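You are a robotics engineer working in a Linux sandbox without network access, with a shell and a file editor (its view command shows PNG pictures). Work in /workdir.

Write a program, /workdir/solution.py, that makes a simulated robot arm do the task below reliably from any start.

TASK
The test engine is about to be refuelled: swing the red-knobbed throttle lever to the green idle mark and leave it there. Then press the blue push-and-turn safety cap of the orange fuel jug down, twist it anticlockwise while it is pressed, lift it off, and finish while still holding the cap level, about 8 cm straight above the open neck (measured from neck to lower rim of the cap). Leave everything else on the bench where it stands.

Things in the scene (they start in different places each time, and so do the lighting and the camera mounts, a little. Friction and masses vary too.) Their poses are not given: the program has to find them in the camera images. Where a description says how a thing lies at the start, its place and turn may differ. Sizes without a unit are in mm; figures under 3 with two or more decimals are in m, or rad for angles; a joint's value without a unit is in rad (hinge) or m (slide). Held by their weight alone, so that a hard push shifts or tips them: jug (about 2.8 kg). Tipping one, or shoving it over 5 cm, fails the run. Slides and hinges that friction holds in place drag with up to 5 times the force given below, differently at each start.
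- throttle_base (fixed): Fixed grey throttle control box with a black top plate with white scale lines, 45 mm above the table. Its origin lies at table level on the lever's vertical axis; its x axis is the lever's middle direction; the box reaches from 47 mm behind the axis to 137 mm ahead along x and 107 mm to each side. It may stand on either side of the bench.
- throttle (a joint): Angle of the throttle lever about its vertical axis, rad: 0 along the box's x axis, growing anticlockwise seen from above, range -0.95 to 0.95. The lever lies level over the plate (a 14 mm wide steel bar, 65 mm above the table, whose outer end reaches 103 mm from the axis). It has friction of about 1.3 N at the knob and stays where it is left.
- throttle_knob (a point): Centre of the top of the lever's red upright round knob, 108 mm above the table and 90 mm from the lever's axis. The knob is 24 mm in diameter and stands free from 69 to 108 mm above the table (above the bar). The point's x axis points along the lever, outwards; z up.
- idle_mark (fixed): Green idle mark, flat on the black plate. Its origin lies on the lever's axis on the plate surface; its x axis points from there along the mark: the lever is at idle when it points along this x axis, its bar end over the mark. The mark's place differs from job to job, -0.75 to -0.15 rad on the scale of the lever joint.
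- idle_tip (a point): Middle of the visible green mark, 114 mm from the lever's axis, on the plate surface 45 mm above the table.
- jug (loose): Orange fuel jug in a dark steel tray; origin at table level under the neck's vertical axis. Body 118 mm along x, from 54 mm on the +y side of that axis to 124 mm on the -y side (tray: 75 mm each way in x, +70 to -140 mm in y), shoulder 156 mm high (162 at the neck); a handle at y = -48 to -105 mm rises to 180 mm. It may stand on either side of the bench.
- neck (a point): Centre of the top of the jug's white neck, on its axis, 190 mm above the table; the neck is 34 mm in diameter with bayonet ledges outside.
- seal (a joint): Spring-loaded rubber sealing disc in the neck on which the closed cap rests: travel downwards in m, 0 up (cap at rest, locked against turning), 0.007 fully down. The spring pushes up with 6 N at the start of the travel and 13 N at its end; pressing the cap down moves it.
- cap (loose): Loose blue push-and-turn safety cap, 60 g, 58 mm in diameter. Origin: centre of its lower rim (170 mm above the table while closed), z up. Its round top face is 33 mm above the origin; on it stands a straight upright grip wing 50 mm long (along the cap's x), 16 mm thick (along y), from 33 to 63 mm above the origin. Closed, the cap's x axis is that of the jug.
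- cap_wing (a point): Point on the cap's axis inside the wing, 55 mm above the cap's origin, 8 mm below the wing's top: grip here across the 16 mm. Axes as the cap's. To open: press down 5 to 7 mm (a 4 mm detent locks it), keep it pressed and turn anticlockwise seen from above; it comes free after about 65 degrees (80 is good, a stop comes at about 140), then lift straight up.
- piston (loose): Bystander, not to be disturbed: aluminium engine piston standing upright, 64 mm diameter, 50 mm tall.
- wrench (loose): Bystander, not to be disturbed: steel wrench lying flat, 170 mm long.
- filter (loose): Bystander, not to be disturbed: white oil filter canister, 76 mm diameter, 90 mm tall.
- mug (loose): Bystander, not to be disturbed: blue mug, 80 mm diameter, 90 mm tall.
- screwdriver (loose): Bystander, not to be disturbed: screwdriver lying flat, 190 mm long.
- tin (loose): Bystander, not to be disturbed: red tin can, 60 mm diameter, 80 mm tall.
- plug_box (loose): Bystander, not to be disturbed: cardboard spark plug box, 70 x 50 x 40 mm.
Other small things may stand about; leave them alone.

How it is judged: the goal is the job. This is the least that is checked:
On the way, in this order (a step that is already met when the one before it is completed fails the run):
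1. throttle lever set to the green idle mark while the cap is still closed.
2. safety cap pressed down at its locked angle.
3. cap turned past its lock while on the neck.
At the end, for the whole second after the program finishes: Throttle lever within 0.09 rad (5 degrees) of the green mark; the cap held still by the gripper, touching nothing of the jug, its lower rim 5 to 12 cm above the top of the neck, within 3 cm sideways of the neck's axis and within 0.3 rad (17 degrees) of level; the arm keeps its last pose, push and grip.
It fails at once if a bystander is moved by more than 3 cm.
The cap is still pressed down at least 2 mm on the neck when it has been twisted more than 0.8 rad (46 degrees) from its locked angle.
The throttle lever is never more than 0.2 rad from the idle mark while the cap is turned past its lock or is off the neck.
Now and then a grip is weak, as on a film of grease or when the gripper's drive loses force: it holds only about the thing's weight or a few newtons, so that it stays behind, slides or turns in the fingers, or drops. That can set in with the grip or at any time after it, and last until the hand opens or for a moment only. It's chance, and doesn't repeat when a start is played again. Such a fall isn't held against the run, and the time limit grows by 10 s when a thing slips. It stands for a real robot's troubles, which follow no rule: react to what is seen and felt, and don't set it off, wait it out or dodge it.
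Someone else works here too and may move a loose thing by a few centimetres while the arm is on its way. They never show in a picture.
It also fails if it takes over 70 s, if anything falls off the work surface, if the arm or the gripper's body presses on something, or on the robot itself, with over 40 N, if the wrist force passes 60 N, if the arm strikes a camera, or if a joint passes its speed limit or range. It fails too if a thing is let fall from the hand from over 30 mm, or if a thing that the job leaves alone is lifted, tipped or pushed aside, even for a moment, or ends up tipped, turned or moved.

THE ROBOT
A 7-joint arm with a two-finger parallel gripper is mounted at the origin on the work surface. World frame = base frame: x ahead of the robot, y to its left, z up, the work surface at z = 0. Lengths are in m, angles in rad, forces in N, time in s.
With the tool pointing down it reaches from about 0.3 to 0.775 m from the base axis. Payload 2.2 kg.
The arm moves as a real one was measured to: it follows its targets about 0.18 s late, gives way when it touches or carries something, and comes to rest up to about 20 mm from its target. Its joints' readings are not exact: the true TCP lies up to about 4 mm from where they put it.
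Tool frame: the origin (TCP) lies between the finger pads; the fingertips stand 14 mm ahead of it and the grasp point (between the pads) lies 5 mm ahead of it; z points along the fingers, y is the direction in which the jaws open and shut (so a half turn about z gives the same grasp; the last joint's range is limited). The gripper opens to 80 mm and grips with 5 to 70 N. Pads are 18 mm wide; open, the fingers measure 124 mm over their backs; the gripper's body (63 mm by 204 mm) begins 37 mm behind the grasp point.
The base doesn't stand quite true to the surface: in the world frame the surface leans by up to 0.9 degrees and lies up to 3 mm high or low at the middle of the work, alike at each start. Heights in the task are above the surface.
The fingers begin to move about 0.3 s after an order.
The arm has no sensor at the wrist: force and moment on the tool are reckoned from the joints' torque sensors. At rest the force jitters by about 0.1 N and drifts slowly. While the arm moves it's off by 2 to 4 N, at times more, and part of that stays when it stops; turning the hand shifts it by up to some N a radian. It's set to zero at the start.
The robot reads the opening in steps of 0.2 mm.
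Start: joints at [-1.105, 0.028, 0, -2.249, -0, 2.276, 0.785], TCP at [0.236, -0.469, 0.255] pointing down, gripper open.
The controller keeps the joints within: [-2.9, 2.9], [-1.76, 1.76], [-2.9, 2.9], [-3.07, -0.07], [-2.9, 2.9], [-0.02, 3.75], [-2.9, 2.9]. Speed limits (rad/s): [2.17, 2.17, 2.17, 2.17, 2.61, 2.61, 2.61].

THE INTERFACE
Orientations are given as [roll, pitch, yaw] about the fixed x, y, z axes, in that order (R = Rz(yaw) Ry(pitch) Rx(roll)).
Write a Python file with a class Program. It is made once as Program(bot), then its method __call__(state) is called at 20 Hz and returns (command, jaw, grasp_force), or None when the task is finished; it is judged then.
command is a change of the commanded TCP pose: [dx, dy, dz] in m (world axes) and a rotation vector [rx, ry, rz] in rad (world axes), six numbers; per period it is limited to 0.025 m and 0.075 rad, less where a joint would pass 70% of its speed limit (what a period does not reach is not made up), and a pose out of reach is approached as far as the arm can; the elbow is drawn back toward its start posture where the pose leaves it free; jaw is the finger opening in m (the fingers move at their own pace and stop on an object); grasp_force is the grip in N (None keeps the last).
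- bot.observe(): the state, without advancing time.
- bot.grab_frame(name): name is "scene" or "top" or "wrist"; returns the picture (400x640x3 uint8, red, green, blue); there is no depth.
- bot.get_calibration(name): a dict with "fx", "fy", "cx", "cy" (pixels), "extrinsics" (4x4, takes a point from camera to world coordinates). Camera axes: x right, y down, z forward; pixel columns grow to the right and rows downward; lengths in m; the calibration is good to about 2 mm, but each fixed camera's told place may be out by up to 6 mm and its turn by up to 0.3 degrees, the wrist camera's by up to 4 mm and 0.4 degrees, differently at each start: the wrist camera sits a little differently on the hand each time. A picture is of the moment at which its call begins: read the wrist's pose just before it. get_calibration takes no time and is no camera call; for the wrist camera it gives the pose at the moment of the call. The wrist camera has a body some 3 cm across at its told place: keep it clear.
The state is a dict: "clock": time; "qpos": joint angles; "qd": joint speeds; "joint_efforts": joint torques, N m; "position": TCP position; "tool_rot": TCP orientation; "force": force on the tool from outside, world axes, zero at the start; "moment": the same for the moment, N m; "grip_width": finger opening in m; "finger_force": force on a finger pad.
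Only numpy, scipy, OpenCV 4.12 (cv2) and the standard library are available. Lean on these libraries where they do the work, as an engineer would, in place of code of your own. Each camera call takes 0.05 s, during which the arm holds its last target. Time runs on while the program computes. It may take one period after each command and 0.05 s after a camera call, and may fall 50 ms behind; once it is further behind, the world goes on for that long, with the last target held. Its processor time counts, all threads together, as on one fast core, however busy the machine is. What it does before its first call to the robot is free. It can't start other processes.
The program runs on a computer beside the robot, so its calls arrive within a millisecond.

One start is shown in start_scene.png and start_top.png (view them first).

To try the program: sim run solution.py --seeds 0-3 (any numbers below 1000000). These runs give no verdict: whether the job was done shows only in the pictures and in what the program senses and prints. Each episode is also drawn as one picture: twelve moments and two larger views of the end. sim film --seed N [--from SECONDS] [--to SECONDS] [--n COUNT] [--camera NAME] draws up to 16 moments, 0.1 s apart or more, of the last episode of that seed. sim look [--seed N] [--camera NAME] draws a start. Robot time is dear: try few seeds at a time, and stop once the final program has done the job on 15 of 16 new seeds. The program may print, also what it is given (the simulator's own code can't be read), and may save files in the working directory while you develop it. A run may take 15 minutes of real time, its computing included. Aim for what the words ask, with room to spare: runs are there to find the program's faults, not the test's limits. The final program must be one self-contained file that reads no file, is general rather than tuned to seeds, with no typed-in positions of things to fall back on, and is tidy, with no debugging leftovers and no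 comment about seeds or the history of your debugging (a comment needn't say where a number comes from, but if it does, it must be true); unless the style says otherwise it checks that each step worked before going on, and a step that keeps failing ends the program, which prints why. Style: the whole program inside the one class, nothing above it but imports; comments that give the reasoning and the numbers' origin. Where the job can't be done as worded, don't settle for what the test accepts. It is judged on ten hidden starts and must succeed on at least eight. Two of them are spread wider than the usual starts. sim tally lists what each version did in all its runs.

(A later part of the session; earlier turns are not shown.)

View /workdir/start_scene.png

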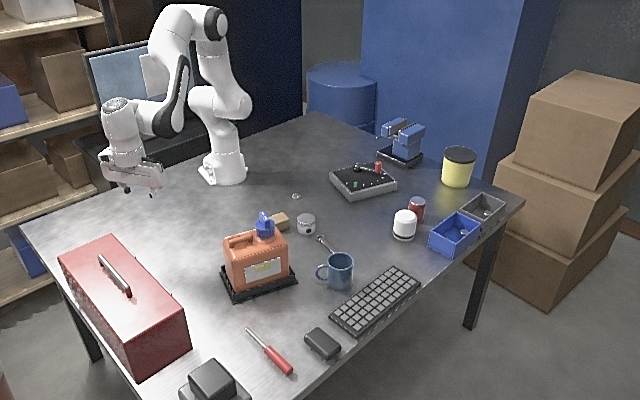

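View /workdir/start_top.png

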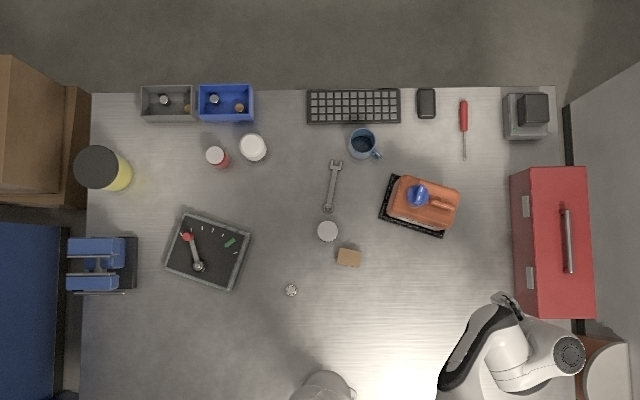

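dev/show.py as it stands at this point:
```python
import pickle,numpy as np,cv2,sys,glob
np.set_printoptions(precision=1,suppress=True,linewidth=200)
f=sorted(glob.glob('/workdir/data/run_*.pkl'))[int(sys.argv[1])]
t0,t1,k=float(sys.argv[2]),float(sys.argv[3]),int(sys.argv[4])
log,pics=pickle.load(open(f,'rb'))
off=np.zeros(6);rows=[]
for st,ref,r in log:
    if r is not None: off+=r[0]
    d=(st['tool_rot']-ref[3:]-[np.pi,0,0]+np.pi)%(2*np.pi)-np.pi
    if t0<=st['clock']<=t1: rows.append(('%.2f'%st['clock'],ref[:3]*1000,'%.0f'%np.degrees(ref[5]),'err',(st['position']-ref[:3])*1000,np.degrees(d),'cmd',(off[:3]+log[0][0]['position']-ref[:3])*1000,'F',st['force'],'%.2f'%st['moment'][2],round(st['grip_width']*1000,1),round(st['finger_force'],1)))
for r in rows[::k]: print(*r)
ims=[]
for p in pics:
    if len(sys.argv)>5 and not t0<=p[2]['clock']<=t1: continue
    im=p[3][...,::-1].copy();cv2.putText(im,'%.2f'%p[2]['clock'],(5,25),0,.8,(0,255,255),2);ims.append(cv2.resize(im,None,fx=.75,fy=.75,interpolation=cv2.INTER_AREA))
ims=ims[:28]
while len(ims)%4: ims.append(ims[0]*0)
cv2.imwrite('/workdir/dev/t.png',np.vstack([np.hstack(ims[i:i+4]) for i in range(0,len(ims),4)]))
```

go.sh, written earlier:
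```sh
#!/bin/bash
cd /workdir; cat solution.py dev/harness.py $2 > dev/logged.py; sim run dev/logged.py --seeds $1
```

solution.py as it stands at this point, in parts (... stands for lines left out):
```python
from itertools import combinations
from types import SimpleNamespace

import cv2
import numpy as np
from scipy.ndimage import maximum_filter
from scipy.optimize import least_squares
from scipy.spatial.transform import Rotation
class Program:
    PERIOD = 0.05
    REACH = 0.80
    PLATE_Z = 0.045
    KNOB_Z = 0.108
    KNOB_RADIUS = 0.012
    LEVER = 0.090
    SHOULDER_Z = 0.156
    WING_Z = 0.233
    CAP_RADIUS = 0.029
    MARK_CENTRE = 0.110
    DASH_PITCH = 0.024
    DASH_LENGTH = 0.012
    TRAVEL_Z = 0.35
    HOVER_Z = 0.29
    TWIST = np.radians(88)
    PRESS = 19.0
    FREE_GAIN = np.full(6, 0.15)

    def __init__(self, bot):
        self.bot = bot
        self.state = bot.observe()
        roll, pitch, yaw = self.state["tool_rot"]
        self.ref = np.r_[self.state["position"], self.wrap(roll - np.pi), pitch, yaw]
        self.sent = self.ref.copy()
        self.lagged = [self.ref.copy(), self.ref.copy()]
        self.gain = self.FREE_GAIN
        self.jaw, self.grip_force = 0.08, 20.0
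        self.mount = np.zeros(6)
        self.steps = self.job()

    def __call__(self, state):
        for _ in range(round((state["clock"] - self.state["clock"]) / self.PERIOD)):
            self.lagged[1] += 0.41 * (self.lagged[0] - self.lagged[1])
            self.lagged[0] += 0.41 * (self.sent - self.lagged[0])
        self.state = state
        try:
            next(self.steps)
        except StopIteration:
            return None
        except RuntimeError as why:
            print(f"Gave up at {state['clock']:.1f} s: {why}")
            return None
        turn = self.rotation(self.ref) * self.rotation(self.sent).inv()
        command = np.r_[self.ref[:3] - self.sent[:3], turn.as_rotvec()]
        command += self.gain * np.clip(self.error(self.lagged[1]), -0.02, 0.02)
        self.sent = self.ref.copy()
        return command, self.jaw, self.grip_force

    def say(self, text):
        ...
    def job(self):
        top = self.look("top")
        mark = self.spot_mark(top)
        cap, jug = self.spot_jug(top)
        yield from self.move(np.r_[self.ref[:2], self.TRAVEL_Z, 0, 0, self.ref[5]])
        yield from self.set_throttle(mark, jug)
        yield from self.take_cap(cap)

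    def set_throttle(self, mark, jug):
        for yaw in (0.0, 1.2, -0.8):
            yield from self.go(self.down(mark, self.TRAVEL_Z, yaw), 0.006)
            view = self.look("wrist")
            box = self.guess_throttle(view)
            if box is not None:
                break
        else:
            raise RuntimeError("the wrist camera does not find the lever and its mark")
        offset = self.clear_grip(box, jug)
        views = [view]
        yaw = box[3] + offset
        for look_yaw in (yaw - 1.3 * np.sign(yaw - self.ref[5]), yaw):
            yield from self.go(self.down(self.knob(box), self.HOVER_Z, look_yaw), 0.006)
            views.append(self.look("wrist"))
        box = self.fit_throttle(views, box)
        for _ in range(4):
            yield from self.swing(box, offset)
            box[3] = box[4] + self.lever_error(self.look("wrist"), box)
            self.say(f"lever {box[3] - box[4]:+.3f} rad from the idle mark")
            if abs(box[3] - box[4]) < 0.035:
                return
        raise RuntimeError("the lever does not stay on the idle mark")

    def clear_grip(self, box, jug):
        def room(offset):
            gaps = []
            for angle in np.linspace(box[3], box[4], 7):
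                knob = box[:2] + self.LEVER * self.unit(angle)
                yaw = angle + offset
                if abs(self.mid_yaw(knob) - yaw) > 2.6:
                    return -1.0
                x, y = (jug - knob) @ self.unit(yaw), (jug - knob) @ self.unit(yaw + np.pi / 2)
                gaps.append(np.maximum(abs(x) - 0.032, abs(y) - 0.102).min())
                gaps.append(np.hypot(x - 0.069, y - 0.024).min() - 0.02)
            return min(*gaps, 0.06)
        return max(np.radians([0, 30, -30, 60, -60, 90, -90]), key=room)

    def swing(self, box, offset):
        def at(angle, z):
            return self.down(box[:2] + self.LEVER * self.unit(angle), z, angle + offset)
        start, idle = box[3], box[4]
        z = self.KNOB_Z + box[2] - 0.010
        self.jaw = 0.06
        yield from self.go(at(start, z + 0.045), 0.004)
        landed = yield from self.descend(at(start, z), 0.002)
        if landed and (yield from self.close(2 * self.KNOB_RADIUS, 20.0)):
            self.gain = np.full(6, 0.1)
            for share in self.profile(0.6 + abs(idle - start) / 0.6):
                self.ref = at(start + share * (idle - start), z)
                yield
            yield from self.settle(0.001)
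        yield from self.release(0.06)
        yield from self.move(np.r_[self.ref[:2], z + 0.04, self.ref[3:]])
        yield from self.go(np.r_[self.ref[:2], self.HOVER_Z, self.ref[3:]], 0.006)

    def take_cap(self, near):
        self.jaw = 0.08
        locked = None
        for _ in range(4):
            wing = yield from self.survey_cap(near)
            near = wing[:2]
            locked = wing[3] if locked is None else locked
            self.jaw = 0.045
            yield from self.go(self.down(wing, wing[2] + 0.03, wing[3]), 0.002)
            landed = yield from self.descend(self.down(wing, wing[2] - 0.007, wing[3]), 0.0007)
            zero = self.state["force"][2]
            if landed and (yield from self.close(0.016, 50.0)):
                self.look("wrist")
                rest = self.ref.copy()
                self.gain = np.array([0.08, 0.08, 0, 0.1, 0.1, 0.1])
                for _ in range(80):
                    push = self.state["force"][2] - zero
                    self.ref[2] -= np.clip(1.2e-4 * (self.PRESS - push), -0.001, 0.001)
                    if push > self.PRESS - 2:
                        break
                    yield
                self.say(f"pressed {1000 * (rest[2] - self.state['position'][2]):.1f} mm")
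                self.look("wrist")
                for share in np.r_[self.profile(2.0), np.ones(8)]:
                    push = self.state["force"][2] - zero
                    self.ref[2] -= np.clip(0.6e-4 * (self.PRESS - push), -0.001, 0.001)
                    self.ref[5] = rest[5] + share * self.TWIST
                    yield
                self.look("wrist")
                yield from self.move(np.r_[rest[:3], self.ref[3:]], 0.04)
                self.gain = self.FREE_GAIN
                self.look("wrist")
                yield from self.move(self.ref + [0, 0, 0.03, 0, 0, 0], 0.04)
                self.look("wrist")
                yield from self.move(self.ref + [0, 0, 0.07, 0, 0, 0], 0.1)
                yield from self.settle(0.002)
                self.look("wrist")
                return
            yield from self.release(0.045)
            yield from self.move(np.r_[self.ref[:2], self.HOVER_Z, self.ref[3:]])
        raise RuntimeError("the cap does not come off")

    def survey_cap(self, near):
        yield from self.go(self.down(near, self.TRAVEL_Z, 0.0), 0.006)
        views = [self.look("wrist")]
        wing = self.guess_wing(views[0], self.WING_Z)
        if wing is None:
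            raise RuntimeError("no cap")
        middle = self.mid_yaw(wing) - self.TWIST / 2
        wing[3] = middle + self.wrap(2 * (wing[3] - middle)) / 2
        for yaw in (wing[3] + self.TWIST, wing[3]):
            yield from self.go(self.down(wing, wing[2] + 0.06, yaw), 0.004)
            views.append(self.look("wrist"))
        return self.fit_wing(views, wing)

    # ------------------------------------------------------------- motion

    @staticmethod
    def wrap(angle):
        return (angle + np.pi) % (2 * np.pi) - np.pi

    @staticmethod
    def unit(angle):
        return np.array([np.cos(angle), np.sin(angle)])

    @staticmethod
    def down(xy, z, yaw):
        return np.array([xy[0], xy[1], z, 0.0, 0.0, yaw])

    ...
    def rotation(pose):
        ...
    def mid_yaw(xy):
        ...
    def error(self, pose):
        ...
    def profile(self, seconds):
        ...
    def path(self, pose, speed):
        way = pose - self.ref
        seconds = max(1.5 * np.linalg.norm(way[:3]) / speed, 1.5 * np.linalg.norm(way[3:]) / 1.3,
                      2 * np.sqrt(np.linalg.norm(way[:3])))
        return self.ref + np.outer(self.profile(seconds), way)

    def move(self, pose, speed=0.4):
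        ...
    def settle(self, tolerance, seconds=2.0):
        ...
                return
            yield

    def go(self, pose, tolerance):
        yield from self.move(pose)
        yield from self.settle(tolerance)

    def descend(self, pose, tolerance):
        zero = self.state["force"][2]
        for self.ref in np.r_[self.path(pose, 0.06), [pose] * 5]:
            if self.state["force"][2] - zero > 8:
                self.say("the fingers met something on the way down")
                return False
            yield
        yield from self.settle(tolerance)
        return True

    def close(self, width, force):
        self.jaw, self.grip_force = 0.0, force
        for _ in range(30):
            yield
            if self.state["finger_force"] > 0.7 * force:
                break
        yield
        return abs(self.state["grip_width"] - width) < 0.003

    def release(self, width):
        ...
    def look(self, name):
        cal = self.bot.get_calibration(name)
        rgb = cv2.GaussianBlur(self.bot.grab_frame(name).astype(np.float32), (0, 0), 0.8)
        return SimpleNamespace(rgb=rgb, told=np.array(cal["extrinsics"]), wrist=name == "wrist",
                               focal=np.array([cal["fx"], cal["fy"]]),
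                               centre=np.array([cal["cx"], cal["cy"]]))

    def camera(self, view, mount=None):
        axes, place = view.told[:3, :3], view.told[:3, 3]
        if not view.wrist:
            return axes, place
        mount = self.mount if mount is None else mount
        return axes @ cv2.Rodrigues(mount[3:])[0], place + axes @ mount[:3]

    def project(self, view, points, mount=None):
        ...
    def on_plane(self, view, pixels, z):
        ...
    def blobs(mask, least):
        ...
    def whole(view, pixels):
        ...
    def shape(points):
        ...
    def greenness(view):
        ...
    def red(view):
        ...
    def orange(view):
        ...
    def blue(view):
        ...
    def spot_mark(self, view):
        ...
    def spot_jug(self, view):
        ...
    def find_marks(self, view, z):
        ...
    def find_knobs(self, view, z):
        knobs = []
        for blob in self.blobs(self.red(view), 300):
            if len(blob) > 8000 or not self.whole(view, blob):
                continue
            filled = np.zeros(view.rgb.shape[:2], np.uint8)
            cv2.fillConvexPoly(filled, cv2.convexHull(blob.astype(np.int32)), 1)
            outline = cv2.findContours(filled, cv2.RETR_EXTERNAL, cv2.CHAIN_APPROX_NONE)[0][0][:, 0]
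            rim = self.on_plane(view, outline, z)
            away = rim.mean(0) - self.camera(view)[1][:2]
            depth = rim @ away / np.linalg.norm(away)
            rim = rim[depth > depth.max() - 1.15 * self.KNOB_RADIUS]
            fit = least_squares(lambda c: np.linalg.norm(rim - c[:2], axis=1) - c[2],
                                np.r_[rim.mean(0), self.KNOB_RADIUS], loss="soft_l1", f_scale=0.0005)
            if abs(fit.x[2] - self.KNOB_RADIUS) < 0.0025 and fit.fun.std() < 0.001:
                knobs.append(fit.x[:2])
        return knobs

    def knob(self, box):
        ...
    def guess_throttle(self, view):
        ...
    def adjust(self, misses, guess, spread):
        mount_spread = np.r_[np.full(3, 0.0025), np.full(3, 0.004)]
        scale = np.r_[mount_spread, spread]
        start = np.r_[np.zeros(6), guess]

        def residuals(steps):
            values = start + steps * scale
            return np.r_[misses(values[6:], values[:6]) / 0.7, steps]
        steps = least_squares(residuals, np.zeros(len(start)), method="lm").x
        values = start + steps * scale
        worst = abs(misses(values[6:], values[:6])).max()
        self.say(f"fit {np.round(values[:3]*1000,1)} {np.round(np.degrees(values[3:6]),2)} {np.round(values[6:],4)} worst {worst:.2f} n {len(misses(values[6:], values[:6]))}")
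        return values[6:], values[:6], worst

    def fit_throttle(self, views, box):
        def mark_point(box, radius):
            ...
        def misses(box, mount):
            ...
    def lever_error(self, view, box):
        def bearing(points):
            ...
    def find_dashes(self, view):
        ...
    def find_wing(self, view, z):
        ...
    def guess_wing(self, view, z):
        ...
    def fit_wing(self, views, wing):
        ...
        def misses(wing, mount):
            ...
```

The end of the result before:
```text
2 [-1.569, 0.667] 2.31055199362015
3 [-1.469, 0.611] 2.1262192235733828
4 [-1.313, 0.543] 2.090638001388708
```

```bash
cd /workdir; python3 - <<'E'
s=open('solution.py').read()
def rep(a,b,n=1):
    global s
    assert a in s,a
    s=s.replace(a,b)
def between(a,b,new):
    global s
    i=s.index(a);j=s.index(b,i);s=s[:i]+new+s[j:]
rep("from itertools","from collections import deque\nfrom itertools")
rep("FREE_GAIN = np.full(6, 0.15)","FREE_GAIN = 0.13 * np.eye(6)")
rep("        self.lagged = [self.ref.copy(), self.ref.copy()]\n","        self.orders = deque([self.sent] * 3, maxlen=3)\n        self.expected = deque([self.sent] * 2, maxlen=2)\n")
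rep("self.mount = np.zeros(6)","self.mount = np.zeros(8)")
between("            self.lagged[1] +=","        self.state = state","""            self.orders.append(self.sent)
            self.expected.append(1.47 * self.expected[1] - 0.61 * self.expected[0] + 0.14 * self.orders[0])
""")
rep("self.gain * np.clip(self.error(self.lagged[1]), -0.02, 0.02)","self.gain @ np.clip(self.error(self.expected[1]), -0.02, 0.02)")
between("    def set_throttle","    def clear_grip",'''    def set_throttle(self, mark, jug):
        for yaw in (0.0, 1.2, -0.8):
            views = [(yield from self.look_from(self.down(mark, self.TRAVEL_Z, yaw)))]
            box = self.guess_throttle(views[0])
            if box is not None:
                break
        else:
            raise RuntimeError("the wrist camera does not find the lever and its mark")
        offset = self.clear_grip(box, jug)
        yaw = box[3] + offset
        knob = self.knob(box)
        self.jaw = 0.06
        for z, heading in ((self.HOVER_Z, yaw - 1.3 * np.sign(yaw - self.ref[5])), (self.HOVER_Z, yaw),
                           (knob[2] + 0.04, yaw)):
            views.append((yield from self.look_from(self.down(knob, z, heading))))
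        box = self.fit_throttle(views, box)
        for _ in range(4):
            yield from self.swing(box, offset)
            view = yield from self.look_from(np.r_[self.ref[:2], knob[2] + box[2] + 0.04, self.ref[3:]])
            box[3] = box[4] + self.lever_error(view, box)
            self.say(f"lever {box[3] - box[4]:+.3f} rad from the idle mark")
            if abs(box[3] - box[4]) < 0.035:
                yield from self.move(np.r_[self.ref[:2], self.TRAVEL_Z, self.ref[3:]])
                return
        raise RuntimeError("the lever does not stay on the idle mark")

''')
between("        self.jaw = 0.06\n        yield from self.go(at","    def take_cap",'''        yield from self.move(at(start, self.ref[2]))
        landed = yield from self.descend(at(start, z), 0.002)
        if landed and (yield from self.close(2 * self.KNOB_RADIUS, 20.0)):
            for share in self.profile(0.6 + abs(idle - start) / 0.7):
                angle = start + share * (idle - start)
                along = np.r_[self.unit(angle + np.pi / 2), np.zeros(4)]
                self.ref, self.gain = at(angle, z), 0.13 * np.outer(along, along)
                yield
            for _ in range(30):
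                yield
                if abs(self.error(self.ref) @ along) < 0.0007:
                    break
        yield from self.release(0.06)

''')
rep("""            yield from self.go(self.down(wing, wing[2] + 0.03, wing[3]), 0.002)
""","")
rep("            self.jaw = 0.045\n","")
rep("wing[3]), 0.0007)","wing[3]), 0.0012)")
rep("self.gain = np.array([0.08, 0.08, 0, 0.1, 0.1, 0.1])","self.gain = np.diag([0, 0, 0, 0, 0, 0.1])")
rep("1.2e-4","1.0e-4")
between("        yield from self.go(self.down(near","        wing = self.guess","        views = [(yield from self.look_from(self.down(near, self.TRAVEL_Z, 0.0)))]\n")
between("        for yaw in (wing[3] + self.TWIST","        return self.fit_wing",'''        for z, yaw in ((0.06, wing[3] + self.TWIST), (0.032, wing[3])):
            views.append((yield from self.look_from(self.down(wing, wing[2] + z, yaw))))
            self.jaw = 0.05
''')
rep('''    @staticmethod
    def rotation(pose):
        return Rotation.from_euler("xyz", pose[3:] + [np.pi, 0, 0])''','''    def rotation(self, pose):
        lean = Rotation.from_rotvec(np.r_[self.mount[6:], 0])
        return lean.inv() * Rotation.from_euler("xyz", pose[3:] + [np.pi, 0, 0])''')
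rep("2 * np.sqrt(np.linalg","2.4 * np.sqrt(np.linalg")
rep("    def descend",'''    def look_from(self, pose):
        yield from self.move(pose)
        for _ in range(8):
            yield
        return self.look("wrist")

    def descend''')
rep("self.jaw, self.grip_force = 0.0, force\n","self.jaw, self.grip_force = 0.0, force\n        self.gain = np.zeros((6, 6))\n")
rep('''        rgb = cv2.G''','''        tcp = self.bot.observe()["position"]
        rgb = cv2.G''')
rep('SimpleNamespace(rgb=rgb,','SimpleNamespace(rgb=rgb, tcp=tcp,')
rep("        return axes @ cv2.Rodrigues(mount[3:])[0], place + axes @ mount[:3]",'''        lean = cv2.Rodrigues(np.r_[mount[6:], 0])[0]
        return (lean @ axes @ cv2.Rodrigues(mount[3:6])[0],
                view.tcp + lean @ (place + axes @ mount[:3] - view.tcp))''')
rep("np.full(3, 0.004)]","np.full(3, 0.004), 0.02, 0.02]")
rep("np.r_[np.zeros(6), guess]","np.r_[np.zeros(8), guess]")
rep("values[6:]","values[8:]");rep("values[:6]","values[:8]");rep("values[3:6]","values[3:8]")
rep("len(blob) > 8000","len(blob) > 20000")
rep("/ 0.7, steps","/ 0.5, steps")
open('solution.py','w').write(s)
E
dev/go.sh 0; python3 dev/show.py -1 8 70 4
```

View /workdir/dev/t.png

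```text
seed 0: ran (35.95 s)
  peaks (forces smoothed over 0.04 s; joint_speed as a share of its limit): {'wrist_N': 24.04, 'joint_speed': 0.51}
  printed:
      8.7 s  fit [-1.  -0.8 -0.6] [ 0.15  0.14 -0.14  1.12  1.22] [ 0.4151  0.2802 -0.0027  0.7829 -0.1052] worst 0.63 n 20
     16.0 s  mark 0.010 knob r 0.0898
     16.0 s  lever -0.014 rad from the idle mark
     23.8 s  fit [-0.9 -1.3 -0.6] [ 0.04 -0.05  0.    0.96 -0.91] [ 0.3978 -0.327   0.236  -0.3724] worst 0.33 n 12
     28.2 s  pressed 8.1 mm
    /workdir/data/run_17992177654.pkl
seed 0 drawn, picture: /workdir/pics/film_4_0.png
1 run
8.00 [485.5 338.8 174.8] 44 err [-2.  -1.7 63. ] [0.3 0.1 1. ] cmd [-0.8  1.2  3.1] F [-10.5  -8.4   1.5] 0.70 59.9 0.0
8.20 [485.5 338.8 149.3] 44 err [-1.9 -1.  34.8] [1.  0.2 0.9] cmd [0.2 1.8 1.9] F [-10.1  -8.6   0.5] 0.70 59.9 0.0
8.40 [485.5 338.8 148. ] 44 err [-1.3 -0.4  0.6] [1.2 0.3 0.7] cmd [1.  2.2 2.6] F [-11.6  -8.7   0.5] 0.79 59.9 0.0
8.60 [485.5 338.8 148. ] 44 err [-0.9  0.4 -4.8] [0.8 0.3 0.3] cmd [1.6 2.2 3.2] F [-10.8  -9.2   1.1] 0.73 59.9 0.0
8.85 [479.9 342.9 148. ] 45 err [ 5.2 -2.7 -4.5] [ 0.2  0.1 -0.7] cmd [1.8 1.6 4.5] F [-11.   -9.1   0.5] 0.72 59.9 0.0
9.05 [478.9 343.7 146.1] 45 err [ 4.9 -0.9 -1.8] [-0.4  0.  -0.4] cmd [1.4 0.9 6.9] F [-11.2 -10.5  -0.6] 0.75 59.9 0.0
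9.25 [478.9 343.7 138.6] 45 err [2.6 3.1 7.3] [-1.2 -0.  -0.1] cmd [ 0.2 -0.5  8.1] F [-11.  -10.3  -0. ] 0.69 59.9 0.0
9.45 [478.9 343.7 127.7] 45 err [ 2.2  1.7 16.2] [-1.7 -0.1 -0.1] cmd [-1.3 -1.7  7.5] F [-10.9  -9.1   0.5] 0.65 59.9 0.0
9.65 [478.9 343.7 115.6] 45 err [-0.5 -1.7 21.4] [-1.9 -0.2 -0.1] cmd [-1.8 -1.3  4.8] F [-10.9  -9.9   1. ] 0.64 59.9 0.0
9.85 [478.9 343.7 104.7] 45 err [-2.6 -2.7 19.4] [-1.9 -0.2  0. ] cmd [-0.7 -0.   1.4] F [ -9.9 -10.2   1.7] 0.62 59.9 0.0
10.05 [478.9 343.7  97.2] 45 err [-3.5 -2.7 10.9] [-1.8 -0.1  0.1] cmd [ 0.9  1.3 -0.3] F [-11.4  -9.5   1.4] 0.67 59.9 0.0
10.25 [478.9 343.7  95.3] 45 err [-4.2 -3.3  1.2] [-1.8  0.   0.1] cmd [ 3.  3. -0.] F [-9.9 -9.2  0.9] 0.60 59.9 0.0
10.45 [478.9 343.7  95.3] 45 err [-3.5 -3.1 -1.9] [-1.9  0.   0.1] cmd [5.1 4.7 0.8] F [-10.3  -9.3   0.8] 0.60 59.9 0.0
10.65 [478.9 343.7  95.3] 45 err [-0.7 -1.2  0.2] [-2.  -0.3  0.1] cmd [6.  5.7 0.8] F [-10.5  -9.6  -0. ] 0.62 59.9 0.0
10.85 [478.9 343.7  95.3] 45 err [ 0.9 -0.1  0.7] [-2.1 -0.5  0.2] cmd [6.  5.7 0.8] F [-11.   -9.4   0.5] 0.62 59.9 0.0
11.05 [478.9 343.7  95.3] 45 err [ 1.3 -0.   0. ] [-2.2 -0.4  0.2] cmd [6.  5.7 0.8] F [-10.8  -9.2   0.2] 0.61 57.9 0.0
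11.25 [478.9 343.7  95.3] 45 err [ 1.4 -0.1 -0.1] [-2.3 -0.4  0.2] cmd [6.  5.7 0.8] F [-11.2  -9.4  -0. ] 0.63 39.3 0.0
11.45 [478.9 343.7  95.3] 45 err [ 1.1  0.6 -0.1] [-2.3 -0.4  0.3] cmd [6.  5.7 0.8] F [-12.2  -9.2   0.5] 0.61 23.8 20.0
11.65 [480.7 341.8  95.3] 43 err [-0.8  2.4 -0.1] [-2.3 -0.4  1.9] cmd [5.9 5.8 0.8] F [-11.8  -9.3   1.1] 0.63 23.8 20.0
11.85 [485.3 336.6  95.3] 39 err [-4.7  7.  -0.1] [-2.3 -0.4  5.4] cmd [6.  5.7 0.8] F [-10.6  -8.   -1.3] 0.82 23.8 20.0
12.05 [491.2 328.3  95.3] 32 err [-6.4 10.7 -0.1] [-2.3 -0.6  8.1] cmd [6.  5.6 0.8] F [-11.   -6.6  -1.9] 0.77 23.8 19.9
12.25 [497.  317.6  95.3] 25 err [-6.3 13.7 -0. ] [-2.3 -0.8  9.8] cmd [6.1 5.5 0.8] F [-11.8  -4.1  -1. ] 0.74 23.8 19.9
12.45 [501.5 305.5  95.3] 16 err [-4.5 15.7 -0. ] [-2.2 -1.  10.6] cmd [6.2 5.3 0.8] F [-16.5  -5.6   2.4] 0.71 23.8 19.9
12.65 [504.2 293.4  95.3] 8 err [-2.2 16.6 -0.1] [-2.3 -0.7 10.6] cmd [6.3 4.7 0.8] F [-17.6  -5.7   6.2] 0.69 23.8 19.9
12.85 [505.1 282.7  95.3] 2 err [ 0.2 15.5 -0.1] [-2.3 -0.7  9.7] cmd [6.4 3.6 0.8] F [-16.2  -4.1   6.5] 0.67 23.8 19.9
13.05 [505.  274.8  95.3] -3 err [ 1.9 12.5  0. ] [-2.3 -0.7  7.8] cmd [6.3 2.1 0.8] F [-14.5  -3.8   5.8] 0.61 23.8 19.9
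13.25 [504.6 271.   95.3] -6 err [2.6 7.8 0. ] [-2.4 -0.7  5. ] cmd [6.2 0.5 0.8] F [-14.5  -2.5   4.5] 0.63 23.8 20.0
13.45 [504.6 270.8  95.3] -6 err [2.5 3.4 0.1] [-2.5 -0.8  2.2] cmd [ 6.  -1.3  0.8] F [-15.2  -1.4   4.5] 0.67 23.8 20.0
13.65 [504.6 270.8  95.3] -6 err [2.4 2.3 0.1] [-2.4 -0.8  1.5] cmd [ 5.8 -3.   0.8] F [-14.7  -1.5   4.2] 0.67 23.8 20.0
13.85 [504.6 270.8  95.3] -6 err [2.3 1.4 0.1] [-2.4 -0.9  1.2] cmd [ 5.7 -4.2  0.8] F [-14.4  -0.1   4.2] 0.55 23.8 20.0
14.05 [504.6 270.8  95.3] -6 err [2.3 0.9 0.1] [-2.3 -0.9  1. ] cmd [ 5.6 -4.8  0.8] F [-14.7   0.7   4.2] 0.54 23.8 20.0
14.25 [504.6 270.8  95.3] -6 err [2.2 0.6 0.1] [-2.2 -0.9  0.8] cmd [ 5.5 -5.3  0.8] F [-14.6   0.9   4.4] 0.54 23.8 19.9
14.45 [504.6 270.8  95.3] -6 err [2.2 0.4 0.1] [-2.1 -0.8  0.7] cmd [ 5.5 -5.7  0.8] F [-14.5   0.7   4.4] 0.54 23.6 19.8
14.65 [504.6 270.8  95.3] -6 err [2.2 0.2 0.1] [-1.9 -0.7  0.6] cmd [ 5.5 -5.9  0.8] F [-14.4   0.6   4.2] 0.53 23.6 19.8
14.85 [504.6 270.8  95.3] -6 err [ 4.4 -3.2 -0.3] [-1.8 -1.   0.1] cmd [ 5.5 -5.5  0.8] F [-9.7 -1.2 -0.7] 0.38 34.5 0.0
15.05 [504.6 270.8  96.5] -6 err [ 6.4 -7.5 -1.8] [-1.8 -1.1 -0.2] cmd [ 4.9 -2.4  0.8] F [-9.3 -1.4 -0.7] 0.36 54.3 0.0
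15.25 [504.6 270.8 116.9] -6 err [  5.1  -4.5 -22.3] [-1.7 -1.1 -0.1] cmd [1.9 0.7 1.3] F [-8.7 -3.  -0.4] 0.30 59.9 0.0
15.45 [504.6 270.8 140.9] -6 err [  5.7   1.5 -37.9] [-1.1 -1.7  0. ] cmd [-0.6  1.2  3.8] F [-9.2 -2.8 -3.4] 0.34 59.9 0.0
15.65 [504.6 270.8 145.3] -6 err [  7.    5.1 -16. ] [-0.5 -2.   0.1] cmd [-4.2 -1.   7.3] F [-6.2 -2.2 -3.1] 0.24 59.9 0.0
15.85 [504.6 270.8 145.3] -6 err [3.8 3.3 2.1] [-0.4 -1.9  0. ] cmd [-6.9 -3.3  8.5] F [-7.6 -1.  -2. ] 0.32 59.9 0.0
16.10 [504.6 270.8 150.1] -6 err [-1.  -0.7 -3.2] [-0.8 -1.4  0. ] cmd [-7.4 -3.7  8.3] F [-7.2  0.4 -1.2] 0.33 59.9 0.0
16.30 [504.6 270.8 182.7] -6 err [ -2.5  -1.4 -35. ] [-1.  -1.2  0. ] cmd [-6.4 -3.1  8.3] F [-7.6 -0.2 -2.5] 0.33 59.9 0.0
16.50 [504.6 270.8 233.7] -6 err [ -4.1  -1.6 -63.9] [-1.2 -0.9  0.1] cmd [-4.5 -2.2  8.9] F [-7.1 -0.8 -4.5] 0.28 59.9 0.0
16.70 [504.6 270.8 288.5] -6 err [ -2.6  -0.2 -66.9] [-1.  -0.9  0.1] cmd [-2.7 -1.8  8.6] F [-9.5 -0.7 -3. ] 0.41 59.9 0.0
16.90 [504.6 270.8 332.2] -6 err [ -1.7  -0.2 -50.9] [-0.7 -1.2  0.1] cmd [-1.8 -1.8  6.6] F [-6.4 -3.2 -1.5] 0.24 59.9 0.0
17.10 [504.6 270.8 350. ] -6 err [ -2.2  -1.1 -22.3] [-0.6 -1.4  0.1] cmd [-0.7 -1.4  5. ] F [-7.6 -1.8 -0.3] 0.32 59.9 0.0
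17.30 [502.4 257.6 350. ] -6 err [ 0.8 12.1 -1.3] [-0.6 -1.6 -0.1] cmd [ 0.3 -0.8  5.7] F [-8.3 -2.2 -1.7] 0.34 59.9 0.0
17.50 [496.2 221.5 350. ] -6 err [ 9.2 41.3 -0.9] [-1.2 -1.4 -0.9] cmd [ 0.1 -0.5  8.2] F [-9.3 -2.8 -2.3] 0.36 62.2 0.0
17.70 [486.9 167.3 350. ] -5 err [20.8 68.4 -0.7] [-1.8 -1.3 -2.2] cmd [-3.5 -1.4  9.3] F [-9.2  0.7 -2.8] 0.40 78.5 0.0
17.90 [475.5 100.  350. ] -4 err [25.1 80.9  2.6] [-2.  -0.8 -2.3] cmd [-9.2 -1.8  8.5] F [-7.1  0.9 -2.8] 0.33 79.9 0.0
18.10 [462.6  24.7 350. ] -4 err [21.3 84.5  5.9] [-1.9 -0.3 -2. ] cmd [-13.5   0.5   5.9] F [-7.6 -0.6  0.2] 0.32 79.9 0.0
18.30 [449.2 -53.8 350. ] -3 err [15.  86.5  5.1] [-1.3 -0.5 -1.6] cmd [-14.2   4.7   2.9] F [-6.3 -2.2 -0.7] 0.25 79.9 0.0
18.50 [ 436.1 -130.3  350. ] -2 err [ 9.5 87.3  1.6] [-0.8 -1.1 -1.1] cmd [-11.8   8.2   1.4] F [-8.2 -1.4  0.6] 0.35 79.9 0.0
18.70 [ 424.2 -200.1  350. ] -1 err [ 6.1 84.6 -1.1] [-0.4 -1.6 -0.8] cmd [-7.7  9.2  1.5] F [-8.8 -1.6 -1.8] 0.41 79.9 0.0
18.90 [ 414.3 -258.   350. ] -1 err [-0.7 78.4 -2.7] [ 0.1 -2.4 -0.4] cmd [-2.1  6.5  2.8] F [-6.4 -2.7 -1.9] 0.25 79.9 0.0
19.10 [ 407.3 -299.1  350. ] -0 err [-4.8 60.8  0.9] [-0.6 -2.7 -0.1] cmd [5.  1.1 3.1] F [-7.9 -1.3 -0.7] 0.35 79.9 0.0
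19.30 [ 404.  -318.5  350. ] -0 err [-3.  32.3  2.4] [-1.7 -2.2  0.1] cmd [10.2 -3.6  1.9] F [-9.8 -1.1 -2.1] 0.42 79.9 0.0
19.50 [ 403.8 -319.4  350. ] 0 err [ 2.2  4.5 -0.7] [-2.1 -1.5  0.1] cmd [10.8 -6.7  1.6] F [-8.7 -1.6 -1.5] 0.36 79.9 0.0
19.70 [ 403.8 -319.4  350. ] 0 err [ 7.1 -4.7 -4.1] [-2.2 -1.   0.1] cmd [ 7.7 -7.   3.2] F [-8.2 -0.6  0.2] 0.37 79.9 0.0
19.95 [ 403.5 -319.6  348.2] 2 err [ 6.8 -5.7 -1.4] [-1.8 -0.9 -2.2] cmd [ 3.8 -4.7  5.1] F [-8.  -0.6  0. ] 0.34 79.9 0.0
20.15 [ 402.3 -320.6  341.5] 11 err [ 6.2 -5.3  5.7] [-1.6 -0.7 -9.1] cmd [ 1.1 -1.2  6.4] F [-7.3 -0.3 -0. ] 0.32 79.9 0.0
20.35 [ 400.5 -322.1  331.5] 24 err [ 6.4 -3.7 14.7] [ -1.4  -0.5 -14.7] cmd [-1.3  2.   5.9] F [-8.3 -3.9 -0.1] 0.36 79.9 0.0
20.55 [ 398.5 -323.8  320.2] 39 err [ 3.1  0.4 17.6] [ -0.6   0.3 -17.8] cmd [-2.4  3.6  4.1] F [-7.  -6.2 -0.3] 0.37 79.9 0.0
20.75 [ 396.7 -325.3  309.7] 53 err [ 0.7  2.9 16.1] [ -0.5   0.3 -17.7] cmd [-1.9  3.6  2.4] F [-9.4 -6.6  1.4] 0.54 79.9 0.0
20.95 [ 395.3 -326.5  301.9] 63 err [-1.1  4.1 12.2] [ -0.9   0.1 -14.1] cmd [-0.6  2.4  0.9] F [-10.3  -8.4  -0.8] 0.63 79.9 0.0
21.15 [ 394.7 -326.9  298.9] 67 err [-1.9  3.3  5.9] [-1.3  0.2 -6.9] cmd [ 0.8  1.  -0.2] F [ -9.7 -10.4   0.6] 0.65 79.9 0.0
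21.35 [ 394.7 -326.9  298.9] 67 err [-1.3  1.7  0.5] [-1.4  0.4 -1.3] cmd [ 1.7 -0.1 -0.9] F [-10.2 -10.    1.7] 0.64 79.9 0.0
21.55 [ 394.7 -326.9  298.9] 67 err [-0.3  1.2 -1. ] [-1.4  0.6  0.3] cmd [ 2.  -0.8 -0.9] F [-9.9 -9.3  0.6] 0.60 79.9 0.0
21.80 [ 394.7 -326.9  297.9] 64 err [-0.2  0.7  0.2] [-1.5  0.6  4. ] cmd [ 2.1 -1.3 -0.5] F [-9.4 -9.2 -0.1] 0.58 79.9 0.0
22.00 [ 394.7 -326.9  295.2] 56 err [-0.7 -0.5  2.7] [-1.7  0.3 11.1] cmd [ 2.3 -1.4 -0.2] F [-9.8 -9.  -0.2] 0.60 77.9 0.0
22.20 [ 394.7 -326.9  291.3] 43 err [-0.6 -1.9  5.1] [-1.8  0.2 15.7] cmd [ 2.7 -0.6 -0.2] F [-10.1  -8.7  -0.9] 0.59 59.2 0.0
22.40 [ 394.7 -326.9  286.7] 29 err [ 1.  -0.7  6. ] [-1.9  0.  18.2] cmd [ 2.5  0.1 -0.4] F [-10.8  -7.    0.3] 0.57 50.2 0.0
22.60 [ 394.7 -326.9  281.9] 14 err [1.5 0.4 5.9] [-1.8 -0.3 19. ] cmd [ 1.8  0.  -0.5] F [-10.4  -7.   -0.1] 0.53 49.9 0.0
22.80 [ 394.7 -326.9  277.5] -0 err [0.8 0.3 5.4] [-1.7 -0.6 17.9] cmd [ 1.2 -0.2 -0.5] F [-8.5 -3.2 -0.3] 0.38 49.9 0.0
23.00 [ 394.7 -326.9  273.8] -11 err [-0.  -0.2  4.6] [-1.6 -0.9 14.9] cmd [ 1.  -0.2 -0.5] F [-8.5 -4.2  1.8] 0.32 49.9 0.0
23.20 [ 394.7 -326.9  271.5] -19 err [-0.5 -0.6  3.1] [-1.4 -1.1 10. ] cmd [ 1.2  0.1 -0.6] F [-9.1 -1.3 -0.1] 0.33 49.9 0.0
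23.40 [ 394.7 -326.9  270.9] -21 err [-0.4 -0.5  1. ] [-1.1 -1.4  3.4] cmd [ 1.5  0.4 -0.8] F [-7.3 -0.6 -0.1] 0.26 49.9 0.0
23.60 [ 394.7 -326.9  270.9] -21 err [-0.3 -0.3 -0.1] [-0.7 -1.5 -0. ] cmd [ 1.6  0.6 -0.8] F [-6.5 -0.8  0.1] 0.21 49.9 0.0
23.80 [ 394.8 -326.9  270.6] -21 err [-0.3 -0.4  0.2] [-0.6 -1.6 -0.9] cmd [ 1.8  0.8 -0.9] F [-7.  -1.1  0.3] 0.23 49.9 0.0
24.05 [ 395.2 -326.9  264.9] -21 err [-0.6 -0.1  5.7] [-0.5 -1.6 -1. ] cmd [ 1.9  0.9 -0.9] F [-6.7 -1.2 -0.3] 0.22 49.9 0.0
24.25 [ 396.  -326.9  254.4] -21 err [-0.9  1.  12.5] [-0.5 -1.2 -0.7] cmd [ 1.9  0.6 -0.8] F [-5.8 -1.4  0.6] 0.18 49.9 0.0
24.45 [ 396.8 -327.   242.6] -21 err [-0.6  1.4 14.7] [-0.5 -0.7 -0.4] cmd [ 1.8 -0.1 -0.7] F [-6.9 -2.5  1. ] 0.20 49.9 0.0
24.65 [ 397.5 -327.   232.9] -21 err [ 0.1  1.2 11.8] [-0.5 -0.2 -0.1] cmd [ 1.3 -0.7 -0.5] F [-7.5  0.1  1.5] 0.30 49.9 0.0
24.85 [ 397.8 -327.   229. ] -21 err [0.8 0.8 5. ] [-0.5  0.2  0. ] cmd [ 0.8 -1.2 -0.3] F [-8.1  0.1  0.9] 0.33 49.9 0.0
25.05 [ 397.8 -327.   229. ] -21 err [ 1.   0.3 -0.4] [-0.6  0.5  0.1] cmd [ 0.2 -1.5 -0.2] F [-7.6 -0.3  0.4] 0.31 49.9 0.0
25.25 [ 397.8 -327.   229. ] -21 err [ 0.7 -0.2 -0.7] [-1.   0.6  0.1] cmd [-0.2 -1.5 -0.3] F [-7.5 -0.1 -0. ] 0.30 49.9 0.0
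25.45 [ 397.8 -327.   229. ] -21 err [ 0.8 -0.5 -0.7] [-1.2  0.6  0. ] cmd [-0.2 -1.5 -0.3] F [-7.3  0.3 -0.1] 0.29 49.9 0.0
25.65 [ 397.8 -327.   229. ] -21 err [ 0.8 -0.6 -0.6] [-1.2  0.6  0. ] cmd [-0.2 -1.5 -0.3] F [-7.4  0.2 -0. ] 0.29 47.9 0.0
25.85 [ 397.8 -327.   229. ] -21 err [ 0.8 -0.6 -0.7] [-1.2  0.6  0. ] cmd [-0.2 -1.5 -0.3] F [-7.5  0.2  0.1] 0.30 29.3 0.0
26.05 [ 397.8 -327.   228. ] -21 err [ 0.8 -0.6  0.3] [-1.2  0.6  0. ] cmd [-0.2 -1.5 -0.3] F [-7.4  0.4  0.5] 0.31 15.7 50.0
26.30 [ 397.8 -327.   224. ] -21 err [ 0.8 -0.6  4.3] [-1.2  0.5  0. ] cmd [-0.2 -1.5 -0.3] F [-8.2  0.9  2.2] 0.30 15.7 50.0
26.50 [ 397.8 -327.   220. ] -21 err [ 0.9 -0.6  8.2] [-1.2  0.5 -0. ] cmd [-0.2 -1.5 -0.3] F [-9.6  1.8  5.8] 0.28 15.7 50.0
26.70 [ 397.8 -327.   216. ] -21 err [ 0.8 -0.5 11.5] [-1.3  0.4 -0. ] cmd [-0.2 -1.5 -0.3] F [-9.6  1.5  6.2] 0.30 15.7 50.0
26.90 [ 397.8 -327.   212. ] -21 err [ 0.7 -0.4 14.4] [-1.3  0.2 -0. ] cmd [-0.2 -1.5 -0.3] F [-9.4  0.5  7.3] 0.26 15.7 50.0
27.10 [ 397.8 -327.   208. ] -21 err [ 0.6 -0.3 17.3] [-1.4 -0.  -0. ] cmd [-0.2 -1.5 -0.3] F [-8.7  0.8  8. ] 0.24 15.7 50.0
27.30 [ 397.8 -327.   204. ] -21 err [ 0.6 -0.2 19.9] [-1.5 -0.2 -0. ] cmd [-0.2 -1.5 -0.3] F [-8.5  1.1  8.9] 0.23 15.7 50.0
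27.50 [ 397.8 -327.   200.4] -21 err [ 0.6 -0.1 21.7] [-1.5 -0.3 -0. ] cmd [-0.2 -1.5 -0.3] F [-8.8  1.7 10.9] 0.24 15.7 50.0
27.70 [ 397.8 -327.   197.7] -21 err [ 0.6 -0.1 23.3] [-1.5 -0.4 -0. ] cmd [-0.2 -1.5 -0.3] F [-10.7   2.9  13.7] 0.25 15.7 50.0
27.90 [ 397.8 -327.   195.9] -21 err [ 0.6 -0.1 25. ] [-1.5 -0.4 -0. ] cmd [-0.2 -1.5 -0.3] F [-10.8   3.1  15.2] 0.25 15.7 50.0
28.10 [ 397.8 -327.   194.8] -21 err [ 0.6 -0.1 26.1] [-1.5 -0.4 -0. ] cmd [-0.2 -1.5 -0.3] F [-11.3   3.5  16.6] 0.26 15.7 50.0
28.35 [ 397.8 -327.   193.9] -21 err [ 0.6 -0.1 26.9] [-1.6 -0.4 -0.6] cmd [-0.2 -1.5 -0.3] F [-11.7   3.8  17.5] 0.24 15.7 50.0
28.55 [ 397.8 -327.   193.7] -16 err [ 0.7 -0.  27.2] [-1.7 -0.4 -5.2] cmd [-0.2 -1.5 -0.3] F [-12.1   3.5  18. ] 0.21 15.7 50.0
28.75 [ 397.8 -327.   193.3] -8 err [ 1.2 -0.1 27.6] [ -2.   -0.4 -10.9] cmd [-0.2 -1.5 -0.3] F [-11.    3.6  17.2] 0.17 15.7 50.0
28.95 [ 397.8 -327.   192.7] 3 err [ 2.1 -0.4 28.2] [ -2.1  -0.4 -14.2] cmd [-0.2 -1.5 -0.3] F [-11.9   2.3  17.6] 0.19 15.7 50.0
29.15 [ 397.8 -327.   192.3] 16 err [ 2.3 -0.2 28.5] [ -2.2  -0.1 -16.1] cmd [-0.2 -1.5 -0.3] F [-13.3   0.6  18.1] 0.22 15.7 50.0
29.35 [ 397.8 -327.   192.7] 29 err [ 2.5  0.1 28. ] [ -2.1   0.4 -16.7] cmd [-0.2 -1.5 -0.3] F [-16.4   1.9  22.2] 0.26 15.7 50.1
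29.55 [ 397.8 -327.   193.1] 42 err [ 2.4  0.1 27.7] [ -1.9   0.8 -16. ] cmd [-0.2 -1.5 -0.3] F [-18.    1.7  21.2] 0.37 15.7 50.2
29.75 [ 397.8 -327.   193.3] 53 err [ 2.2  0.2 27.5] [ -1.7   1.2 -14. ] cmd [-0.2 -1.5 -0.3] F [-15.6  -0.6  20. ] 0.37 15.7 50.1
29.95 [ 397.8 -327.   193.7] 61 err [ 2.1  0.2 27.1] [ -1.4   1.5 -10.8] cmd [-0.2 -1.5 -0.3] F [-17.1  -0.8  21.7] 0.41 15.7 50.2
30.15 [ 397.8 -327.   194.3] 66 err [ 1.9  0.2 26.5] [-1.2  1.7 -6.4] cmd [-0.2 -1.5 -0.3] F [-15.   -3.1  21.7] 0.44 15.7 50.2
30.35 [ 397.8 -327.   194.7] 67 err [ 1.8  0.1 26.1] [-1.   1.8 -1.5] cmd [-0.2 -1.5 -0.3] F [-13.   -5.   20.1] 0.46 15.7 50.1
30.55 [ 397.8 -327.   195. ] 67 err [ 1.8  0.1 25.8] [-0.9  1.8  0.3] cmd [-0.2 -1.5 -0.3] F [-12.8  -5.2  20.5] 0.43 15.7 50.1
30.80 [ 397.8 -327.   195.8] 67 err [ 1.8  0.1 25. ] [-0.9  1.8  0.7] cmd [-0.2 -1.5 -0.3] F [-12.9  -5.   20.7] 0.46 15.7 50.1
31.00 [ 397.8 -327.   200.1] 67 err [ 1.8  0.1 20.7] [-0.9  1.8  0.8] cmd [-0.2 -1.5 -0.3] F [-12.7  -5.2  19.9] 0.45 15.7 50.1
31.20 [ 397.8 -327.   207.1] 67 err [ 1.9  0.1 13.8] [-0.9  1.8  0.8] cmd [-0.2 -1.5 -0.3] F [-12.2  -5.6  16.9] 0.46 15.7 50.1
31.40 [ 397.8 -327.   215.1] 67 err [1.9 0.1 5.9] [-1.   1.8  0.7] cmd [-0.2 -1.5 -0.3] F [-11.6  -7.1  12.6] 0.48 15.7 50.1
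31.60 [ 397.8 -327.   222.5] 67 err [ 1.8  0.1 -1.1] [-1.   1.8  0.7] cmd [-0.2 -1.5 -0.3] F [-10.   -8.5   9. ] 0.54 15.7 50.0
31.80 [ 397.8 -327.   227.6] 67 err [ 1.6  0.2 -3.2] [-1.1  1.8  0.6] cmd [-0.2 -1.5 -0.3] F [-8.6 -9.6  6. ] 0.58 15.7 50.0
32.00 [ 397.8 -327.   229.1] 67 err [ 1.5  0.2 -2.1] [-1.1  1.7  0.5] cmd [-0.4 -1.5 -0.3] F [-7.6 -9.5  3.8] 0.57 15.7 50.0
32.25 [ 397.8 -327.   232.9] 67 err [ 1.5  0.1 -5. ] [-1.   1.6  0.4] cmd [-1.1 -1.6  0.6] F [-6.8 -9.9  3.3] 0.60 15.7 50.0
32.45 [ 397.8 -327.   239.9] 67 err [ -1.1  -0.1 -11.6] [-0.2  1.4  0.2] cmd [-1.3 -1.6  1.9] F [ -6.1 -10.3  -2. ] 0.60 15.7 50.0
32.65 [ 397.8 -327.   248. ] 67 err [ -1.1  -0.2 -16.5] [0.5 1.1 0.1] cmd [-0.6 -1.6  4.7] F [ -7.2 -11.7  -2. ] 0.72 15.7 50.0
32.85 [ 397.8 -327.   255. ] 67 err [ -0.   -1.7 -15.7] [ 1.   1.1 -0. ] cmd [-0.4 -1.   8.3] F [-10.2 -10.9  -1.3] 0.76 15.7 50.0
33.05 [ 397.8 -327.   258.8] 67 err [-0.  -2.2 -8.6] [ 0.9  1.1 -0.1] cmd [-0.4  0.  10.9] F [-10.4 -11.   -0.6] 0.76 15.7 50.0
33.30 [ 397.8 -327.   262.8] 67 err [-0.3 -2.  -2.7] [ 0.5  1.3 -0.1] cmd [-0.3  1.2 11.3] F [ -9.2 -11.   -1.1] 0.69 15.7 50.0
33.50 [ 397.8 -327.   277.1] 67 err [ -0.4  -1.1 -14.3] [ 0.5  1.3 -0. ] cmd [-0.1  2.  10.6] F [ -9.3 -10.7  -1.9] 0.70 15.7 50.0
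33.70 [ 397.8 -327.   296.5] 67 err [ -0.2  -0.4 -23.6] [0.6 1.3 0. ] cmd [ 0.1  2.3 10.3] F [ -8.9 -10.6  -2.7] 0.69 15.7 50.0
33.90 [ 397.8 -327.   315.1] 67 err [  0.2  -0.3 -22.9] [ 0.6  1.3 -0.1] cmd [0.1 2.5 9.9] F [ -9.5 -12.1  -0.8] 0.76 15.7 50.0
34.10 [ 397.8 -327.   327.2] 67 err [  0.1  -0.  -14.8] [ 0.4  1.4 -0.2] cmd [-0.   2.5  9.5] F [ -9.4 -11.5  -1.9] 0.73 15.7 50.0
34.30 [ 397.8 -327.   329. ] 67 err [-0.   0.2 -3. ] [ 0.3  1.4 -0.3] cmd [-0.   2.4  9.4] F [ -9.2 -11.3  -1.8] 0.71 15.7 50.0
34.50 [ 397.8 -327.   329. ] 67 err [-0.   0.3  0.3] [ 0.3  1.3 -0.3] cmd [-0.   2.3  9.7] F [ -8.4 -12.2  -2.2] 0.72 15.7 50.0
```

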